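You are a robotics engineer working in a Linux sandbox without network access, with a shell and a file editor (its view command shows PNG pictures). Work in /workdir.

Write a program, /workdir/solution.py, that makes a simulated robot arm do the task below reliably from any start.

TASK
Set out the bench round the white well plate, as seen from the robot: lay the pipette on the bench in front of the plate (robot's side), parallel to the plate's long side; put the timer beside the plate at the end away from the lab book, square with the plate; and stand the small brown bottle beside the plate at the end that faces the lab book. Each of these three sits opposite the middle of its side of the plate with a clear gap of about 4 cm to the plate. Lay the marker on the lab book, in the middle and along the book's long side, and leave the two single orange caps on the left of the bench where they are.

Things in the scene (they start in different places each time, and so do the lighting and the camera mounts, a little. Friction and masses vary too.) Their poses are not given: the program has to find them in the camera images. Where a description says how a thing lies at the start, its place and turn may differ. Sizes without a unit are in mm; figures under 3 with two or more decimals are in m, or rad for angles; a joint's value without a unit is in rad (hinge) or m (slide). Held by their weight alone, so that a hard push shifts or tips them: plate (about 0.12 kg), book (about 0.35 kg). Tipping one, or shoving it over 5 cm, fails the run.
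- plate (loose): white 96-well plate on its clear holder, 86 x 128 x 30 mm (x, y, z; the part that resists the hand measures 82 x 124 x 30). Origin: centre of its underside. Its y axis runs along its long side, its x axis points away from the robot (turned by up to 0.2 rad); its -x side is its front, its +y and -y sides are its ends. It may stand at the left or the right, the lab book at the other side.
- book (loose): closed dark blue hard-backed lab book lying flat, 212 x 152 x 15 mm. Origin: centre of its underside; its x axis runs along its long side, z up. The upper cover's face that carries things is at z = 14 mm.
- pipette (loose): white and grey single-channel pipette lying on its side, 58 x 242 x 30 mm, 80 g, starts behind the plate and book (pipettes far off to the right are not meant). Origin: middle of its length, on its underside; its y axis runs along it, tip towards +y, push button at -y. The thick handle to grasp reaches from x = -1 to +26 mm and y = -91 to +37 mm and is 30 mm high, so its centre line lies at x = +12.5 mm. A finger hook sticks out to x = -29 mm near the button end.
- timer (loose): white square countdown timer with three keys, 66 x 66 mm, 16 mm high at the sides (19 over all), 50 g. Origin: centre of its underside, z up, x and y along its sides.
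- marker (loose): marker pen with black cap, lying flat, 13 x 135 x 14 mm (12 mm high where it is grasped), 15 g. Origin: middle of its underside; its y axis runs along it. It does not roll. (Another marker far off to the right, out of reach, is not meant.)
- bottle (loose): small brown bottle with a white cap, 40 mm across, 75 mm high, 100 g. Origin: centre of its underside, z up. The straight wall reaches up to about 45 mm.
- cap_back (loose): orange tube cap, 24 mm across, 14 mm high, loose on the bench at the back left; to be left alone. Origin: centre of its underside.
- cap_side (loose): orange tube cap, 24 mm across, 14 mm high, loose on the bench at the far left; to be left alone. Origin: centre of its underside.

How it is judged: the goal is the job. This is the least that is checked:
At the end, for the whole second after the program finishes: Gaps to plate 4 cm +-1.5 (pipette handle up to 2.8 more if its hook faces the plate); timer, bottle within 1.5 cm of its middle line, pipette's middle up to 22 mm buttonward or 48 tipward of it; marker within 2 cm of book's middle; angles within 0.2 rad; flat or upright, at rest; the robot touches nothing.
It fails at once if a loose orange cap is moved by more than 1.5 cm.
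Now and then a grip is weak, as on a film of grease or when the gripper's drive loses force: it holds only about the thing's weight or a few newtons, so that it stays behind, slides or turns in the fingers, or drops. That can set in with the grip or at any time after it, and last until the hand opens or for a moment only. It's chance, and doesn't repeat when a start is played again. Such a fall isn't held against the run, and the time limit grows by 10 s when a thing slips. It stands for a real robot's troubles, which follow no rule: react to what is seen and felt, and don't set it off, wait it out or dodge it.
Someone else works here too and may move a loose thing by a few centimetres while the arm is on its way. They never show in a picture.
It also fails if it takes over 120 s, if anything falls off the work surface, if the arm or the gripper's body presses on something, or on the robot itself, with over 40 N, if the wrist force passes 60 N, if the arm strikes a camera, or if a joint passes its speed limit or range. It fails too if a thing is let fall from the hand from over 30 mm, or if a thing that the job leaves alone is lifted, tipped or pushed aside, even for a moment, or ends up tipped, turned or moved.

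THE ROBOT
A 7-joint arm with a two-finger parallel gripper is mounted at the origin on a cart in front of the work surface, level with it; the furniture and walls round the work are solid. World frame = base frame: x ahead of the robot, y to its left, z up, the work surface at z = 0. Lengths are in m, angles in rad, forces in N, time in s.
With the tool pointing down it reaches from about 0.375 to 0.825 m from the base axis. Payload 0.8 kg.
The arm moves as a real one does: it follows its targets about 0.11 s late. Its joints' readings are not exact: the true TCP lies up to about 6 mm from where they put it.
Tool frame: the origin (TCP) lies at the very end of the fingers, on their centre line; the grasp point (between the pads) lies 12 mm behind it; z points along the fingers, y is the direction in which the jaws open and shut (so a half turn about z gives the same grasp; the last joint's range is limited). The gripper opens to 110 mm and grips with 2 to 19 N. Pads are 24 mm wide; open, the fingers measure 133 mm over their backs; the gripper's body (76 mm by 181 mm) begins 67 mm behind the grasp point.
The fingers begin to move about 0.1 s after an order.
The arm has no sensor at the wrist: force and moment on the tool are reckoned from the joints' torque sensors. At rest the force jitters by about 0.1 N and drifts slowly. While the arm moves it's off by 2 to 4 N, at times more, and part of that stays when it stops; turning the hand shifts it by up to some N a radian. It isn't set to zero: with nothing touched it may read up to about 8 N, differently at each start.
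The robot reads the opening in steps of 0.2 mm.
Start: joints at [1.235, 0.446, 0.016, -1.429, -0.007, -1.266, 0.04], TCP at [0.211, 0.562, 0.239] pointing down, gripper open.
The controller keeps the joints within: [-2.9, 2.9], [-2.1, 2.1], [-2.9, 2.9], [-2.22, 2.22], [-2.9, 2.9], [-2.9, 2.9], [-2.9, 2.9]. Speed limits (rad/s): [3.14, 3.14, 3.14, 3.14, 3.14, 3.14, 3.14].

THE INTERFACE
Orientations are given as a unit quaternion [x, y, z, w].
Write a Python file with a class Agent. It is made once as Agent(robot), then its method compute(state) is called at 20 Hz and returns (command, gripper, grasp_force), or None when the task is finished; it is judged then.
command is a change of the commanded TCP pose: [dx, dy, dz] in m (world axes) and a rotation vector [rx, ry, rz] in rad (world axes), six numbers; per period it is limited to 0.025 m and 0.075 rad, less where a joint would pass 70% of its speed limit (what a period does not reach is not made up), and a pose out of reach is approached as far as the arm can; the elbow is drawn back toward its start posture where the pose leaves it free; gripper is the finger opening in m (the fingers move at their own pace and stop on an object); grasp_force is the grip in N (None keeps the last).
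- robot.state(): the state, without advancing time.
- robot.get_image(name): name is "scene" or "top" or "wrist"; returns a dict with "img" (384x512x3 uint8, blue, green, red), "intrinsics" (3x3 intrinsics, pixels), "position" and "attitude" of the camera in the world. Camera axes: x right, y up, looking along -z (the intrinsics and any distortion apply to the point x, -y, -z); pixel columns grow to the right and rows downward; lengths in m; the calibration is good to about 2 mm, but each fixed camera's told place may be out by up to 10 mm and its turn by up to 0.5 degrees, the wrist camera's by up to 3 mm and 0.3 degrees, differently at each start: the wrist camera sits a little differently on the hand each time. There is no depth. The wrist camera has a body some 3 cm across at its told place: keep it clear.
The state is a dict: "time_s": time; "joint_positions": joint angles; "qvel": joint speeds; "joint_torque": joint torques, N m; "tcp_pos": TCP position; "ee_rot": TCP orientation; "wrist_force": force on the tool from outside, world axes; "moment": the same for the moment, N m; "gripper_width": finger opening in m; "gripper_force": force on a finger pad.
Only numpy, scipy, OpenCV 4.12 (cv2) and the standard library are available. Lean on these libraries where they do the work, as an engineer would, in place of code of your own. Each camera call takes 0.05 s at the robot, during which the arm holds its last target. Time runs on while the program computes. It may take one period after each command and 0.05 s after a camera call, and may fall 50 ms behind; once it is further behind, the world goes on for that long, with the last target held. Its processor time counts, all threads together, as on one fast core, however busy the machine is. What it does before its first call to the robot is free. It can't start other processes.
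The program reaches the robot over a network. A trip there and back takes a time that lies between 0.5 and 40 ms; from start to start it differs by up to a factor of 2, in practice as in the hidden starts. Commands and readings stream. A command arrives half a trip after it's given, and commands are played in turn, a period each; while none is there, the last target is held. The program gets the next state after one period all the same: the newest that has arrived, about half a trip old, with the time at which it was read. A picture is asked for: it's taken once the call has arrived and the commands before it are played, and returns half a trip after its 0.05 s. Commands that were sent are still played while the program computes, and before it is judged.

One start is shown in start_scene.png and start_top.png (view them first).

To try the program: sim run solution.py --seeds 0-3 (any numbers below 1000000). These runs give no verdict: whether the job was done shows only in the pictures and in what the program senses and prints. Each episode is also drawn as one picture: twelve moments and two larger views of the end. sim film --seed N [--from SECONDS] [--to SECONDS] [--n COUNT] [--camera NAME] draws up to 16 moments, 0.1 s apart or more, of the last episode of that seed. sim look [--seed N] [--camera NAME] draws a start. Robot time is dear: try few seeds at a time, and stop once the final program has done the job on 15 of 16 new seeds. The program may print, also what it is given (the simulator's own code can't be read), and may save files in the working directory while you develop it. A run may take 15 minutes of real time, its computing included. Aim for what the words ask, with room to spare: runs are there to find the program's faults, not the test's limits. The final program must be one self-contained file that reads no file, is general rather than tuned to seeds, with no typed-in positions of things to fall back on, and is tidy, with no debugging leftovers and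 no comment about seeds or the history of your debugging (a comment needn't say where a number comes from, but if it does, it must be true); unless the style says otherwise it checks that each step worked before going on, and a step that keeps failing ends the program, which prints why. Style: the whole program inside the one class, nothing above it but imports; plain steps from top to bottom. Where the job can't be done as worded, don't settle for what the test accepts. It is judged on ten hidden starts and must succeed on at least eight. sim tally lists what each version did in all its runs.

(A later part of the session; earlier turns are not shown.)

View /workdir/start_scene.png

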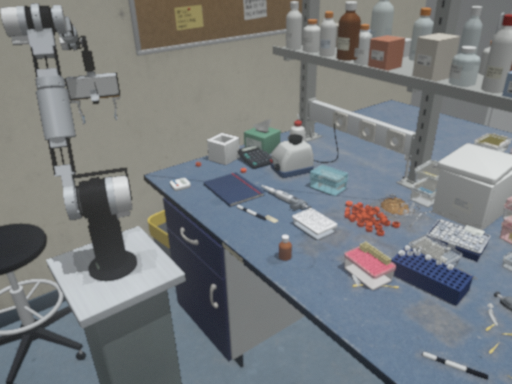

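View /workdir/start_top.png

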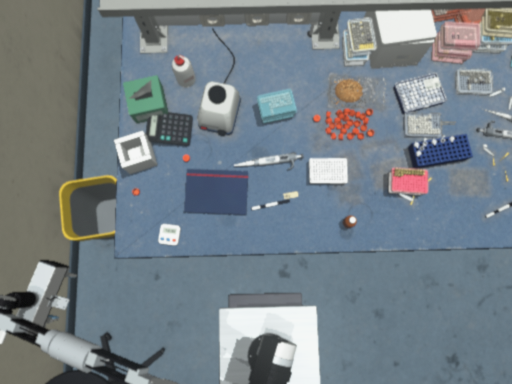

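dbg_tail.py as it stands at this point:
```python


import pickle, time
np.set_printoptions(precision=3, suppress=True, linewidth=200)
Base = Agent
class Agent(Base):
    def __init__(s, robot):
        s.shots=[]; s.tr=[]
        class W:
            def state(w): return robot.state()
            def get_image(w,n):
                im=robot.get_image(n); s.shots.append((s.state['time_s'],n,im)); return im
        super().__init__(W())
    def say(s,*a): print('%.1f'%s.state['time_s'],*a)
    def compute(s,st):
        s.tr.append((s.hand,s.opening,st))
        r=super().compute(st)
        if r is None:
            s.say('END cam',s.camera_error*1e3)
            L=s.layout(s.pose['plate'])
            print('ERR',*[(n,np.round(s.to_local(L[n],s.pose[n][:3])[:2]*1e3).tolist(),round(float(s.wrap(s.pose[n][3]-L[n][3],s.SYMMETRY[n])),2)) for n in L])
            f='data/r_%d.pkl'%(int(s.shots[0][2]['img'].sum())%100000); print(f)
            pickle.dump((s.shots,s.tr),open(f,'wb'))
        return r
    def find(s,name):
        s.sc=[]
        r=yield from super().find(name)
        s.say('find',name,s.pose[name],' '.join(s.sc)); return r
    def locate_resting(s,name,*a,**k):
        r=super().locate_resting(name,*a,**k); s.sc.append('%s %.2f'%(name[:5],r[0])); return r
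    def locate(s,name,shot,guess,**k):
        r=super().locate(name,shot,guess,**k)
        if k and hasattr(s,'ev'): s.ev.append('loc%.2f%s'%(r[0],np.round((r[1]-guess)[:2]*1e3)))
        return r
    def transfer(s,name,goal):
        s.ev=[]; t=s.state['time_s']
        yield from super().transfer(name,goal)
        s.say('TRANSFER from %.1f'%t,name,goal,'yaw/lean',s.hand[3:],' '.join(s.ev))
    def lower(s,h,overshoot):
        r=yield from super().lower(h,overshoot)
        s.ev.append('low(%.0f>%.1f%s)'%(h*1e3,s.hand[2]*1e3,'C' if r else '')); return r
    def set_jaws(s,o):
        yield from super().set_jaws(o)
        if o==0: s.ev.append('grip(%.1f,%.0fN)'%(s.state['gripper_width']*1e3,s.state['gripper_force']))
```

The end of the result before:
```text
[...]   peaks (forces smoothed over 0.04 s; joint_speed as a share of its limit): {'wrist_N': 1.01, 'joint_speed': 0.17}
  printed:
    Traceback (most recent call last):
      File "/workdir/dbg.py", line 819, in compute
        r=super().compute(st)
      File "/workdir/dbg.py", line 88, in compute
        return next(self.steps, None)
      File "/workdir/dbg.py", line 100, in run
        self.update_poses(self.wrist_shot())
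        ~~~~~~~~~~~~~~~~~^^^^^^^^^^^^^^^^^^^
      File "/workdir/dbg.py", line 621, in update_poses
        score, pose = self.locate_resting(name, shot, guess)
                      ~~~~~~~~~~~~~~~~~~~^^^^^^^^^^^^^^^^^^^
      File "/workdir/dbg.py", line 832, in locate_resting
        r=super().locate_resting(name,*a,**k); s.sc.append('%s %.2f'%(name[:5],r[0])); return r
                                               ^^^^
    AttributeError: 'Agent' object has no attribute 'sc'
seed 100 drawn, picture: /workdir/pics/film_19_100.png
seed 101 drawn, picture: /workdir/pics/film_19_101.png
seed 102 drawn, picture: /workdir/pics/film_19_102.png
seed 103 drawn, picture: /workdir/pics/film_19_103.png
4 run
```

```bash
cd /workdir; sed -i 's/s.shots=\[\]; s.tr=\[\]/s.shots=[]; s.tr=[]; s.sc=[]/' dbg_tail.py; cat solution.py dbg_tail.py > dbg.py; sim run dbg.py --seeds 100 | tee o.txt; grep -q Done o.txt && sim run dbg.py --seeds 101-103 | grep -v " find "
```

```bash
cd /workdir; wc solution.py; sed -n 1,400p solution.py
```

```text
seed 100: ran (68.72 s, 3.28 s of it while the program computed)
  peaks (forces smoothed over 0.04 s; joint_speed as a share of its limit): {'wrist_N': 20.52, 'joint_speed': 0.34}
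  printed:
    6.4 find plate [ 0.572 -0.124  0.    -0.2  ] plate 0.70 pipet 0.73
    9.0 find plate [ 0.574 -0.124  0.    -0.2  ] plate 0.71 bottl 0.73
    11.0 find book [0.509 0.162 0.    0.088] book 0.88 cap_b 0.87
    12.8 find timer [0.453 0.386 0.    0.405] timer 0.86 cap_s 0.86
    23.8 TRANSFER from 12.8 timer [ 0.546 -0.257  0.    -0.2  ] yaw/lean [1.371 0.   ] loc0.78[0. 0.] low(2>-4.1C) grip(65.9,18N) loc0.73[-2.  0.] loc0.72[0. 0.] loc0.72[0. 1.] loc0.72[0. 1.] low(-2>-4.0C)
    24.9 find timer [ 0.546 -0.257  0.    -0.2  ] timer 0.87
    26.1 find marker [ 0.444 -0.324  0.     0.152] timer 0.84 marke 0.77
    35.7 TRANSFER from 26.1 marker [0.509 0.162 0.014 0.088] yaw/lean [1.658 0.   ] loc0.77[0. 0.] low(2>-3.8C) grip(11.7,18N) loc0.65[-2. -1.] loc0.63[0. 0.] loc0.61[-1.  0.] loc0.61[0. 0.] low(12>10.4C)
    36.8 find marker [0.509 0.162 0.014 0.088] marke 0.81 cap_b 0.86
    39.6 find bottle [ 0.449 -0.073  0.     0.   ] timer 0.84 bottl 0.81
    48.5 TRANSFER from 39.6 bottle [ 0.598 -0.001  0.    -0.2  ] yaw/lean [0. 0.] loc0.80[0. 0.] low(20>20.0) grip(39.3,18N) loc0.67[1. 2.] loc0.67[ 0. -1.] loc0.69[-1.  0.] loc0.68[ 0. -1.] low(20>19.4C)
    49.5 find bottle [ 0.6 -0.   0.   0. ] plate 0.72 pipet 0.72 bottl 0.78
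    52.2 find pipette [ 0.659 -0.04   0.     0.025] plate 0.63 pipet 0.75
    61.6 TRANSFER from 52.2 pipette [ 0.467 -0.1    0.    -0.2  ] yaw/lean [-1.771  0.   ] loc0.66[0. 0.] low(6>6.0) grip(26.9,18N) loc0.50[1. 1.] loc0.41[ 0. -1.] loc0.46[0. 0.] low(6>7.4C)
    62.6 find pipette [ 0.469 -0.1    0.    -0.2  ] pipet 0.72 timer 0.84
    63.8 find plate [ 0.574 -0.124  0.    -0.2  ] plate 0.77 timer 0.86
    65.8 find book [0.511 0.16  0.    0.088] book 0.89 marke 0.81
    67.1 find bottle [ 0.601 -0.001  0.     0.   ] plate 0.63 pipet 0.66 bottl 0.77
    Done: all four things are seen in their places.
    67.1 END cam [-1. -1.  0.]
    ERR ('timer', [-0.0, 1.0], 0.0) ('bottle', [2.0, 0.0], 0.2) ('pipette', [1.0, 1.0], 0.0) ('marker', [-1.0, 3.0], 0.0)
    data/r_61028.pkl
seed 100 drawn, picture: /workdir/pics/film_20_100.png
1 run
seed 101: ran (75.08 s, 3.01 s of it while the program computed)
  peaks (forces smoothed over 0.04 s; joint_speed as a share of its limit): {'wrist_N': 22.78, 'joint_speed': 0.34}
  printed:
    The marker is slipping; setting it down.
    15.9 TRANSFER from 11.3 marker [ 0.473 -0.148  0.014 -0.041] yaw/lean [1.513 0.   ] loc0.80[0. 0.] low(2>-3.5C) grip(11.7,18N) loc0.67[0. 0.] low(23>-4.5)
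    24.4 TRANSFER from 17.3 marker [ 0.473 -0.148  0.014 -0.041] yaw/lean [1.53 0.  ] loc0.81[0. 0.] low(2>-3.6C) grip(11.7,18N) loc0.66[-1. -1.] loc0.68[0. 0.] loc0.68[0. 0.] low(12>11.0C)
    34.9 TRANSFER from 27.9 timer [0.511 0.373 0.    0.04 ] yaw/lean [1.611 0.   ] loc0.85[0. 1.] low(2>-3.9C) grip(65.9,18N) loc0.77[-1.  1.] loc0.77[0. 0.] loc0.76[0. 0.] low(-2>-4.3C)
    The pipette is slipping; setting it down.
    46.9 TRANSFER from 37.6 pipette [0.408 0.232 0.    0.04 ] yaw/lean [1.609 0.   ] loc0.58[0. 0.] low(6>6.0) grip(27.0,18N) loc0.48[ 0. -5.] loc0.46[0. 1.] loc0.33[0. 6.] low(31>10.6C)
    54.3 TRANSFER from 48.5 pipette [0.407 0.231 0.    0.04 ] yaw/lean [1.611 0.   ] loc0.56[ 0. -1.] low(6>6.0) grip(27.0,18N) loc0.47[ 0. -6.] loc0.47[0. 0.] loc0.47[0. 0.] low(6>6.7C)
    64.8 TRANSFER from 57.1 bottle [0.52  0.112 0.    0.04 ] yaw/lean [0.262 0.   ] loc0.81[0. 0.] low(20>20.0) grip(39.3,18N) loc0.69[0. 1.] loc0.70[ 0. -1.] loc0.70[0. 0.] loc0.71[0. 0.] low(20>20.1C)
    Done: all four things are seen in their places.
    73.5 END cam [-0.5 -0.5  0. ]
    ERR ('timer', [2.0, 1.0], 0.0) ('bottle', [2.0, 1.0], 0.22) ('pipette', [-0.0, -0.0], 0.0) ('marker', [2.0, -1.0], 0.0)
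    data/r_87135.pkl
seed 102: ran (80.89 s, 3.1 s of it while the program computed)
  peaks (forces smoothed over 0.04 s; joint_speed as a share of its limit): {'wrist_N': 20.9, 'joint_speed': 0.4}; upsets: ['pipette was moved 26 mm at 5.9 s']
  printed:
    20.5 TRANSFER from 13.1 marker [0.488 0.153 0.014 0.013] yaw/lean [1.583 0.   ] loc0.74[0. 0.] low(2>-3.3C) grip(11.7,18N) loc0.55[-1.  0.] loc0.55[0. 0.] loc0.55[0. 0.] low(13>10.5C)
    31.8 TRANSFER from 23.5 pipette [ 0.356 -0.25   0.    -0.1  ] yaw/lean [1.471 0.   ] loc0.56[-1.  1.] low(6>6.0) grip(26.9,18N) loc0.40[0. 3.] loc0.40[0. 1.] loc0.40[ 0. -5.] low(6>7.7C)
    47.8 TRANSFER from 38.0 bottle [ 0.472 -0.145  0.    -0.077] yaw/lean [-0.524  0.   ] loc0.71[1. 0.] low(20>20.0) grip(39.3,18N) loc0.52[ 2. -1.] loc0.59[-1.  1.] loc0.50[-1.  1.] low(20>20.3C)
    59.7 TRANSFER from 50.5 timer [ 0.453 -0.397  0.    -0.077] yaw/lean [-1.647  0.   ] loc0.79[ 0. -1.] low(2>-2.7C) grip(65.9,18N) loc0.73[ 0. -1.] loc0.72[0. 0.] loc0.62[0. 1.] low(-1>-2.9C)
    69.7 TRANSFER from 63.3 bottle [ 0.476 -0.136  0.    -0.1  ] yaw/lean [0. 0.] loc0.76[1. 0.] low(20>20.0) grip(39.3,18N) loc0.58[2. 0.] loc0.59[0. 0.] loc0.59[0. 0.] low(20>20.4C)
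    Done: all four things are seen in their places.
    79.4 END cam [2. 0. 0.]
    ERR ('timer', [3.0, 1.0], 0.02) ('bottle', [0.0, -1.0], 0.1) ('pipette', [0.0, -1.0], 0.0) ('marker', [1.0, 4.0], 0.0)
    data/r_21741.pkl
seed 103: ran (66.17 s, 2.59 s of it while the program computed)
  peaks (forces smoothed over 0.04 s; joint_speed as a share of its limit): {'wrist_N': 25.88, 'joint_speed': 0.45}; upsets: ['pipette was moved 18 mm at 4.5 s']
  printed:
    17.9 TRANSFER from 10.8 marker [ 0.565 -0.272  0.014  0.034] yaw/lean [1.605 0.   ] loc0.79[0. 0.] low(2>-3.4C) grip(11.7,18N) loc0.65[-1. -1.] loc0.65[0. 0.] loc0.66[0. 0.] low(13>9.6C)
    29.0 TRANSFER from 20.2 timer [0.509 0.306 0.    0.137] yaw/lean [1.707 0.   ] loc0.84[0. 0.] low(2>-2.9C) grip(66.0,18N) loc0.77[-1.  1.] loc0.76[0. 0.] loc0.69[ 0. -1.] low(-1>-3.4C)
    41.2 TRANSFER from 32.1 pipette [0.42  0.155 0.    0.137] yaw/lean [1.707 0.   ] loc0.53[0. 2.] low(6>6.0) grip(26.9,18N) loc0.46[-1. -4.] loc0.46[0. 0.] loc0.45[0. 0.] loc0.46[0. 0.] low(6>7.6C)
    57.6 TRANSFER from 45.0 bottle [0.544 0.045 0.    0.137] yaw/lean [0. 0.] loc0.74[0. 0.] low(20>20.0) grip(39.5,18N) loc0.62[1. 1.] loc0.60[0. 0.] loc0.53[0. 0.] loc0.59[0. 0.] loc0.58[-1.  0.] low(20>20.5C)
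    Done: all four things are seen in their places.
    64.6 END cam [ 0. -2.  0.]
    ERR ('timer', [-0.0, -1.0], 0.0) ('bottle', [-2.0, -1.0], -0.14) ('pipette', [0.0, 2.0], 0.01) ('marker', [1.0, -2.0], 0.0)
    data/r_78969.pkl
seed 101 drawn, picture: /workdir/pics/film_23_101.png
seed 102 drawn, picture: /workdir/pics/film_23_102.png
seed 103 drawn, picture: /workdir/pics/film_23_103.png
3 run
```

```text
  802  4908 43035 solution.py
from functools import cache
from itertools import product
from operator import itemgetter

import cv2
import numpy as np
from scipy.spatial.transform import Rotation


class Agent:
    """Sets out pipette, timer and bottle round the well plate and lays the marker on the lab book.

    A thing's pose is (x, y, z, yaw), with its long side along its y axis. The hand's pose is
    (x, y, z, yaw, lean), where lean tilts it about the line on which the jaws move.
    Steps are generators that yield one command per period; run() is the job from top to bottom.
    """

    SIZE = {
        "plate": (0.086, 0.128, 0.030), "book": (0.152, 0.212, 0.014),
        "pipette": (0.058, 0.242, 0.030), "timer": (0.066, 0.066, 0.017),
        "marker": (0.013, 0.135, 0.013), "bottle": (0.040, 0.040, 0.075),
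        "cap_back": (0.024, 0.024, 0.014), "cap_side": (0.024, 0.024, 0.014),
        "rack": (0.084, 0.126, 0.062), "foam_box": (0.100, 0.100, 0.093), "mixer": (0.165, 0.128, 0.113),
    }
    # Things that one box describes badly, as several: (x0, x1, y0, y1, top).
    PARTS = {
        "pipette": [(-0.001, 0.027, -0.091, 0.040, 0.030), (0.004, 0.021, -0.121, 0.121, 0.023),
                    (-0.029, 0.0, -0.084, -0.060, 0.022)],
        "mixer": [(-0.082, 0.082, -0.064, 0.064, 0.113), (-0.035, 0.035, -0.035, 0.035, 0.147)],
    }
    ROUND = ("bottle", "cap_back", "cap_side")
    TO_PLACE = ("marker", "pipette", "timer", "bottle")
    CLUTTER = ("cap_back", "cap_side", "rack", "foam_box", "mixer")
    # Turn after which a thing lies as well as before.
    SYMMETRY = {"plate": 2 * np.pi, "pipette": 2 * np.pi, "marker": np.pi, "timer": np.pi / 2, "bottle": np.pi / 6}
    # Width between the jaws, x of the grasp, its possible y (best first), height of the fingertips.
    GRASP = {
        "plate": (0.082, 0, [0, 0.03, -0.03], 0.010),
        "pipette": (0.027, 0.0125, [-0.025, -0.012, -0.036, -0.045, 0.0, 0.015], 0.006),
        "marker": (0.013, 0, [0, 0.012, -0.012, 0.025, -0.025, 0.04, -0.04], 0.002),
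        "timer": (0.066, 0, [0, 0.01, -0.01], 0.002),
        "bottle": (0.040, 0, [0], 0.020),
    }
    LEANS = {"pipette": (0, -0.3, 0.3, -0.6, 0.6, -0.8, 0.8), "timer": (0, -0.35, 0.35)}
    # Where the top picture is searched, as (x0, x1, y0, y1), and over which turns.
    WORK_AREA = (0.33, 0.78, -0.56, 0.52)
    SEARCH = {
        "plate": (WORK_AREA, 0.3), "book": (WORK_AREA, 0.3), "pipette": (WORK_AREA, 0.4),
        "timer": (WORK_AREA, 0.9), "marker": (WORK_AREA, 0.9), "bottle": (WORK_AREA, 0),
        "cap_back": ((0.56, 0.78, 0.10, 0.37), 0), "cap_side": ((0.40, 0.66, 0.38, 0.53), 0),
        "rack": ((0.35, 0.80, -0.70, -0.30), 0.4), "foam_box": ((0.50, 0.85, 0.20, 0.55), 0.8),
        "mixer": ((0.70, 0.95, -0.05, 0.35), 0.5),
    }
    BENCH_COLOUR = (155, 125, 98)
    GOOD_MATCH = 0.55
    FAIR_MATCH = 0.42
    GAP = 0.04
    GIVE = 0.008            # how far a goal may yield to something that stands in its way
    MARGIN = 0.005          # least clearance that counts as room
    TOLERANCE = 0.008
    MAX_PLATE_SLIDE = 0.042
    INNER_REACH = 0.38
    CLUTTERED_BEYOND = 0.71  # detours and parking keep off the back of the bench
    TRAVEL_HEIGHT = 0.16
    WIDE_OPEN = 0.11
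    CARRY_SPEED = {"plate": 0.04, "pipette": 0.18, "marker": 0.25, "timer": 0.25, "bottle": 0.12}
    GRIP_FORCE = 18.0
    MAX_TRIES = 5

    def __init__(self, robot):
        cv2.setNumThreads(1)
        self.robot = robot
        self.models = self.build_models()
        self.state = robot.state()
        self.rotation = Rotation.from_quat(self.state["ee_rot"])
        self.hand = self.measured_hand()
        self.opening = self.WIDE_OPEN
        self.pose = {}
        self.top_only = {}      # poses from the top camera that the wrist camera has not yet confirmed
        self.top_errors = []
        self.camera_error = np.zeros(3)
        self.plate_slid = 0.0
        self.steps = self.run()

    def compute(self, state):
        self.state = state
        try:
            return next(self.steps, None)
        except RuntimeError as reason:
            print(f"Stopped: {reason}.")
            return None

    # ------------------------------------------------------------------ the job

    def run(self):
        self.survey()

        # See how much room there is at the timer's end of the plate, then measure plate and book.
        yield from self.hover(self.layout(self.pose["plate"])["timer"][:2] + (0.03, 0), 0, height=0.2)
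        self.update_poses(self.wrist_shot())
        yield from self.calibrate()
        yield from self.inspect(["book"])

        tries = dict.fromkeys(self.GRASP, 0)
        while self.next_job():
            name, goal = self.next_job()
            tries[name] += 1
            if tries[name] > self.MAX_TRIES:
                raise RuntimeError(f"the {name} is not in its place after {self.MAX_TRIES} tries")

            # Look from above first: the thing or its neighbours may have been moved.
            grasp = self.plan_grasp(name, goal)[0]
            yield from self.hover(grasp[:2], grasp[3])
            yield from self.find(name)
            job = self.next_job(favourite=name)
            if job and job[0] == name:
                yield from self.transfer(*job)
                yield from self.hover(self.hand[:2], self.hand[3])
                yield from self.find(name)

            if not self.next_job():
                yield from self.inspect(["plate", "book", *self.TO_PLACE])

        missing = [name for name in self.TO_PLACE if name not in self.goals()]
        if missing:
            raise RuntimeError(f"there is no room beside the plate for the {' and '.join(missing)}")
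        print("Done: all four things are seen in their places.")

    def survey(self):
        """Find everything roughly in the top picture."""
        shot = self.robot.get_image("top")
        for name, (area, span) in self.SEARCH.items():
            score, pose = self.search(name, shot, area, span)
            if score > self.FAIR_MATCH:
                self.pose[name] = self.top_only[name] = pose
            elif name not in self.CLUTTER:
                raise RuntimeError(f"the {name} is not to be seen on the bench")

    def calibrate(self):
        """Measure the plate with the hand at two turns: its seeming shift gives the wrist camera's offset."""
        spot, sights = self.pose["plate"][:2], []
        for yaw in (0, np.pi / 2):
            yield from self.hover(spot, yaw)
            yield from self.find("plate")
            sights.append(self.pose["plate"][:2])
        quarter_turn = np.array([[0, -1], [1, 0]])
        error = np.linalg.solve(np.eye(2) - quarter_turn, sights[0] - sights[1])
        if np.linalg.norm(error) < 0.009:  # any more, and the plate was moved in between
            self.camera_error[:2] = error
            self.pose["plate"][:2] -= quarter_turn @ error

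    def inspect(self, names):
        """Go round with the wrist camera until each of the named things has been seen afresh."""
        unseen = set(names)
        while unseen:
            name = min(unseen & {"plate", "book"} or unseen, key=self.distance_from_hand)
            side = np.copysign(1, self.hand[3])
            yield from self.hover(self.pose[name][:2] + (-0.01, 0.02 * side), side * np.pi / 2, height=0.2)
            unseen -= yield from self.find(name)

    def find(self, name):
        """Measure all things in view, searching ever wider for the named one; return the names seen."""
        shot = self.wrist_shot()
        found = self.update_poses(shot, name)
        if name in found or self.look_around(name, shot):
            return found | {name}
        print(f"The {name} is not where expected; looking for it with the top camera.")
        yaw = self.hand[3]
        yield from self.hover((0.28, np.copysign(0.5, self.hand[1])), np.clip(yaw, -1.2, 1.2), height=0.2)
        score, pose = self.search(name, self.robot.get_image("top"), self.WORK_AREA, np.pi)
        if score > self.FAIR_MATCH:
            self.pose[name] = pose
            yield from self.hover(pose[:2], self.hand[3])
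            if self.look_around(name, self.wrist_shot()):
                return found | {name}
        raise RuntimeError(f"the {name} is lost or has fallen over")

    def transfer(self, name, goal):
        """One try at taking a thing to a goal. It ends with the hand empty, whatever happens."""
        grasp, release, opening, _ = self.plan_grasp(name, goal)
        route = [release] if name == "plate" else self.plan_route(name, grasp, release)
        if (yield from self.pick(name, grasp, opening)):
            start = self.pose[name]
            felt_offset = (0, 0, self.hand[2] - grasp[2], 0, 0)
            yield from self.carry(name, [point + felt_offset for point in route], goal[2])
            if name == "plate":
                self.plate_slid += np.linalg.norm(self.pose[name][:2] - start[:2])
        yield from self.set_jaws(opening)

    def pick(self, name, grasp, opening):
        """Close the jaws on a thing, and tell whether they hold it."""
        expected = self.pose[name]
        top = expected[2] + self.SIZE[name][2]
        width, _, _, tip_height = self.GRASP[name]

        # Stop just above it and make sure that it is still there.
        self.opening = opening
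        yield from self.move(np.r_[grasp[:2], self.hand[2], grasp[3:]])
        yield from self.move(np.r_[grasp[:2], max(top + 0.018, 0.045), grasp[3:]])
        yield from self.settle()
        score, seen = self.locate(name, self.wrist_shot(), expected, span=0.15)
        along_pads, across_pads, _ = np.abs(self.to_local(grasp, seen[:3]) - self.to_local(grasp, expected[:3]))
        if score > self.FAIR_MATCH and (across_pads > 0.007 or along_pads > (0.007 if name in self.ROUND else 0.016)):
            print(f"The {name} has moved.")
            self.pose[name] = seen
            return False

        # Reach down. For flat things, feel for the surface: the arm's own height reading is too rough.
        if (yield from self.lower(grasp[2], overshoot=0.012 if tip_height < 0.005 else 0)):
            yield from self.move(self.hand + (0, 0, 0.002, 0, 0))
            if self.hand[2] > top + 0.01:
                print(f"The fingers met something on the way down to the {name}.")
                return False

        yield from self.set_jaws(0.0)
        if abs(self.state["gripper_width"] - width) > 0.007:
            print(f"The grasp on the {name} missed.")
            return False
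        return True

    def carry(self, name, route, level):
        """Take the held thing along a route and lower it to rest at a level, or sooner if it slips."""
        start, grasp, held_width = self.pose[name], self.hand, self.state["gripper_width"]
        grip_height = grasp[2] - start[2]
        first_shot = self.wrist_shot()
        first_score, first_pose = self.locate(name, first_shot, start, reach=0.012, span=0.1)

        def spot_below():
            return self.carried(start, grasp, self.hand) * (1, 1, 0, 1)

        def losing():
            return self.state["gripper_width"] < held_width - 0.005

        def weak():
            return self.state["gripper_force"] < 0.7 * self.GRIP_FORCE

        def shifted():
            # While the thing sits firmly it stays put in the wrist picture. Lying things may settle a little.
            shot = dict(first_shot, img=self.wrist_shot()["img"])
            score, pose = self.locate(name, shot, first_pose, reach=0.012, span=0.1)
            allowed = 0.0035 if name == "bottle" else 0.01
            return score < 0.5 * first_score or np.linalg.norm(pose[:2] - first_pose[:2]) > allowed

        def can_set_down():
            spot = spot_below()
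            hand = np.r_[self.hand[:2], grip_height, self.hand[3:]]
            space = np.vstack([self.footprint(name, spot), self.hand_points(hand, held_width + 0.02)])
            return (np.linalg.norm(spot[:2] - start[:2]) < 0.003
                    or self.clearance(space, self.obstacles(name, spot)) > self.MARGIN)

        def must_stop():
            return losing() or (weak() and can_set_down())

        for point in route:
            yield from self.move(point, self.CARRY_SPEED[name], until=must_stop)
            stopped = not np.allclose(self.hand, point)
            yield from self.wait(4)
            self.pose[name] = spot_below()
            if self.state["gripper_width"] < 0.004:
                print(f"The {name} has slipped out of the fingers.")
                return
            if stopped or losing() or ((weak() or shifted()) and (point is route[-1] or can_set_down())):
                print(f"The {name} is slipping; setting it down.")
                # It may hang lower than it was grasped, so go slowly from well above.
                touch = grip_height + self.support(self.footprint(name, self.pose[name])) + 0.025
                yield from self.lower(touch, overshoot=touch - grip_height + 0.003)
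                return
        yield from self.lower(level + grip_height, overshoot=0.008)
        self.pose[name][2] = level

    # ------------------------------------------------------------------ deciding what goes where

    def next_job(self, favourite=None):
        """The thing to move next and where to, or None when nothing is left."""
        goals = self.goals()
        astray = [name for name in self.TO_PLACE if name in goals and not self.in_place(name, goals[name])]
        astray.sort(key=lambda name: (name != favourite, name == "bottle", self.distance_from_hand(name)))
        blockers = []
        for name in ["plate"] if "plate" in goals else astray:
            _, zone = self.room(name, goals[name])
            others = [other for other in (self.TO_PLACE if name == "plate" else astray) if other != name]
            in_the_way = [other for other in others if self.clearance(zone, [other]) < self.MARGIN]
            if name == "bottle" and not in_the_way:
                # It is tall enough to hinder the hand's body while the other things are moved.
                afterwards = dict(self.pose, bottle=goals[name])
                if any(self.plan_grasp(other, goals[other], afterwards)[3] < self.MARGIN for other in others):
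                    in_the_way = [name]
            if not in_the_way:
                return name, goals[name]
            blockers += in_the_way
        if not blockers:
            return None
        name = min(blockers, key=self.TO_PLACE.index)
        return name, self.parking_spot(name, goals)

    def layout(self, plate):
        """The poses that the task asks for, for a given pose of the plate."""
        book = self.pose["book"]
        towards_book = np.sign(self.to_local(plate, book[:3])[1])
        front, end = self.SIZE["plate"][0] / 2 + self.GAP, self.SIZE["plate"][1] / 2 + self.GAP
        spots = {"timer": (0, -towards_book * (end + self.SIZE["timer"][1] / 2), 0),
                 "bottle": (0, towards_book * (end + self.SIZE["bottle"][1] / 2), 0),
                 "pipette": (-front - 0.026, 0, 0)}
        poses = {name: np.r_[self.to_world(plate, spot), plate[3]] for name, spot in spots.items()}
        return dict(poses, marker=book + (0, 0, self.SIZE["book"][2], 0))

    def fit(self, name, ideal, give):
        """The pose nearest the ideal, shifted by at most give each way, where there is room; else None."""
        for shift in sorted(set(product((0, -give, give), repeat=2)), key=np.linalg.norm):
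            goal = np.r_[self.to_world(ideal, (*shift, 0)), ideal[3]]
            if self.room(name, goal)[0] > self.MARGIN:
                return goal
        if np.all(np.abs(self.to_local(ideal, self.pose[name][:3])) < self.TOLERANCE + self.GIVE / 2):
            return np.r_[self.pose[name][:3], ideal[3]]  # it stands there already, so there is room
        return None

    def goals(self):
        """Goal poses. The plate has one too if room can be made in no other way than by sliding it."""
        plate = self.pose["plate"]
        options = [(self.GIVE, plate)]
        lengths = np.arange(self.MAX_PLATE_SLIDE - self.plate_slid, 0.008, -0.01)[::-1]
        ways = ((0, 0), (self.GIVE, 0), (self.GIVE, -0.15), (self.GIVE, 0.15))
        for (give, turn), length, angle in product(ways, lengths, np.arange(12) * np.pi / 6):
            options.append((give, plate + (length * np.cos(angle), length * np.sin(angle), 0, turn)))
        for give, spot in options:
            if (all(self.fit(name, ideal, give) is not None for name, ideal in self.layout(spot).items())
                    and (spot is plate or self.room("plate", spot)[0] > self.MARGIN)):
                break
        else:
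            give, spot = options[0]
        goals = {name: self.fit(name, ideal, give) for name, ideal in self.layout(spot).items()}
        goals["plate"] = None if spot is plate else spot
        return {name: goal for name, goal in goals.items() if goal is not None}

    def in_place(self, name, goal):
        ideal = self.layout(self.pose["plate"])[name]
        allowed = self.TOLERANCE + np.minimum(np.abs(self.to_local(ideal, goal[:3])), self.GIVE / 2)
        square = name in self.ROUND or abs(self.wrap(self.pose[name][3] - goal[3], self.SYMMETRY[name])) < 0.08
        return square and np.all(np.abs(self.to_local(ideal, self.pose[name][:3])) < allowed)

    def parking_spot(self, name, goals):
        """A free spot, clear of the other goals and as little out of the way as can be."""
        here = self.pose[name]
        there = goals.get(name, here)
        grid = product(np.arange(0.40, self.CLUTTERED_BEYOND - 0.06, 0.02), np.arange(-0.42, 0.43, 0.02))
        spots = [np.array([x, y, 0, here[3]]) for x, y in grid]
        spots.sort(key=lambda spot: np.linalg.norm(spot[:2] - here[:2]) + np.linalg.norm(spot[:2] - there[:2]))
        for distance, spot in product((0.085, 0.04) if name == "bottle" else (0.04, 0.025), spots):
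            outline = self.footprint(name, spot)
            if all(self.clearance(outline, set(poses) - {name}, poses) > distance for poses in (self.pose, goals)):
                return spot
        raise RuntimeError(f"there is no free spot to put the {name} out of the way")

    # ------------------------------------------------------------------ planning grasps and routes

    def grasps(self, name, pose):
        """Hand poses that hold a thing, each with its distance from the best grasp point."""
        _, x, offsets, height = self.GRASP[name]
        turns = np.arange(0, np.pi - 0.01, self.SYMMETRY[name])
        for lean, offset, turn, side in product(self.LEANS.get(name, [0]), offsets, turns, (1, -1)):
            tip = self.to_world(pose + (0, 0, 0, turn), (x, offset, height + 0.012 * np.sin(abs(lean))))
            yield np.r_[tip, self.wrap(pose[3] + turn + side * np.pi / 2), lean], abs(offset - offsets[0])

    def plan_grasp(self, name, goal, poses=None):
        """The grasp pose, release pose and opening that keep best clear of all else, and that clearance."""
        start = self.pose[name]
        round_start, round_goal = self.obstacles(name, start), self.obstacles(name, goal)
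        turns = [self.wrap(goal[3] - start[3], self.SYMMETRY[name])]
        if name in self.ROUND:
            turns = [0, -np.pi / 4, np.pi / 4, -np.pi / 2, np.pi / 2]
        plans = []
        for (grasp, off_centre), play in product(self.grasps(name, start), (0.018, 0.010)):
            opening = self.GRASP[name][0] + play
            at_grasp = self.clearance(self.hand_points(grasp, opening), round_start, poses)
            for turn in turns:
                release = self.carried(grasp, start, np.r_[goal[:3], start[3] + turn])
                at_release = self.clearance(self.hand_points(release, opening), round_goal, poses)
                cost = (0.5 * abs(grasp[3] - self.hand[3]) + 0.5 * abs(turn) + 3 * abs(grasp[4])
                        + 60 * off_centre - 250 * play)
                if name == "bottle":
                    # Jaws that face along the bench keep it upright if it sinks and drags on the way.
                    cost += 0.8 * (abs(grasp[3]) + abs(release[3]))
                for hand, clear in ((grasp, at_grasp), (release, at_release)):
                    cost += 200 * max(0, 0.012 - clear) + 1500 * max(0, 0.004 - clear)
                    cost += 300 * max(0, self.INNER_REACH - np.linalg.norm(hand[:2]))
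                    cost += 100 * (abs(hand[3] - np.arctan2(hand[1], hand[0])) > 2.6)
                plans.append((cost, grasp, release, opening, min(at_grasp, at_release)))
        return min(plans, key=itemgetter(0))[1:]

    def plan_route(self, name, grasp, release):
        """Way points for carrying a thing low, round what is in the way rather than over it."""
        load = np.vstack([self.footprint(name, self.pose[name]), self.hand_points(grasp, self.GRASP[name][0])])
        load = self.to_local(grasp, load[load[:, 2] < grasp[2] + 0.1])
        detours = [[]]
        for x, shares in product(np.arange(0.37, 0.69, 0.035), ([0], [0.5], [1], [0, 1], [0.3, 1], [0, 0.7])):
            detours.append([(x, grasp[1] + share * (release[1] - grasp[1])) for share in shares])
        best_cost, best_route = np.inf, None
        for corners in detours:
            path = np.array([grasp[:2], *corners, release[:2]])
            along = np.r_[0, np.cumsum(np.linalg.norm(np.diff(path, axis=0), axis=1) + 1e-6)]
```

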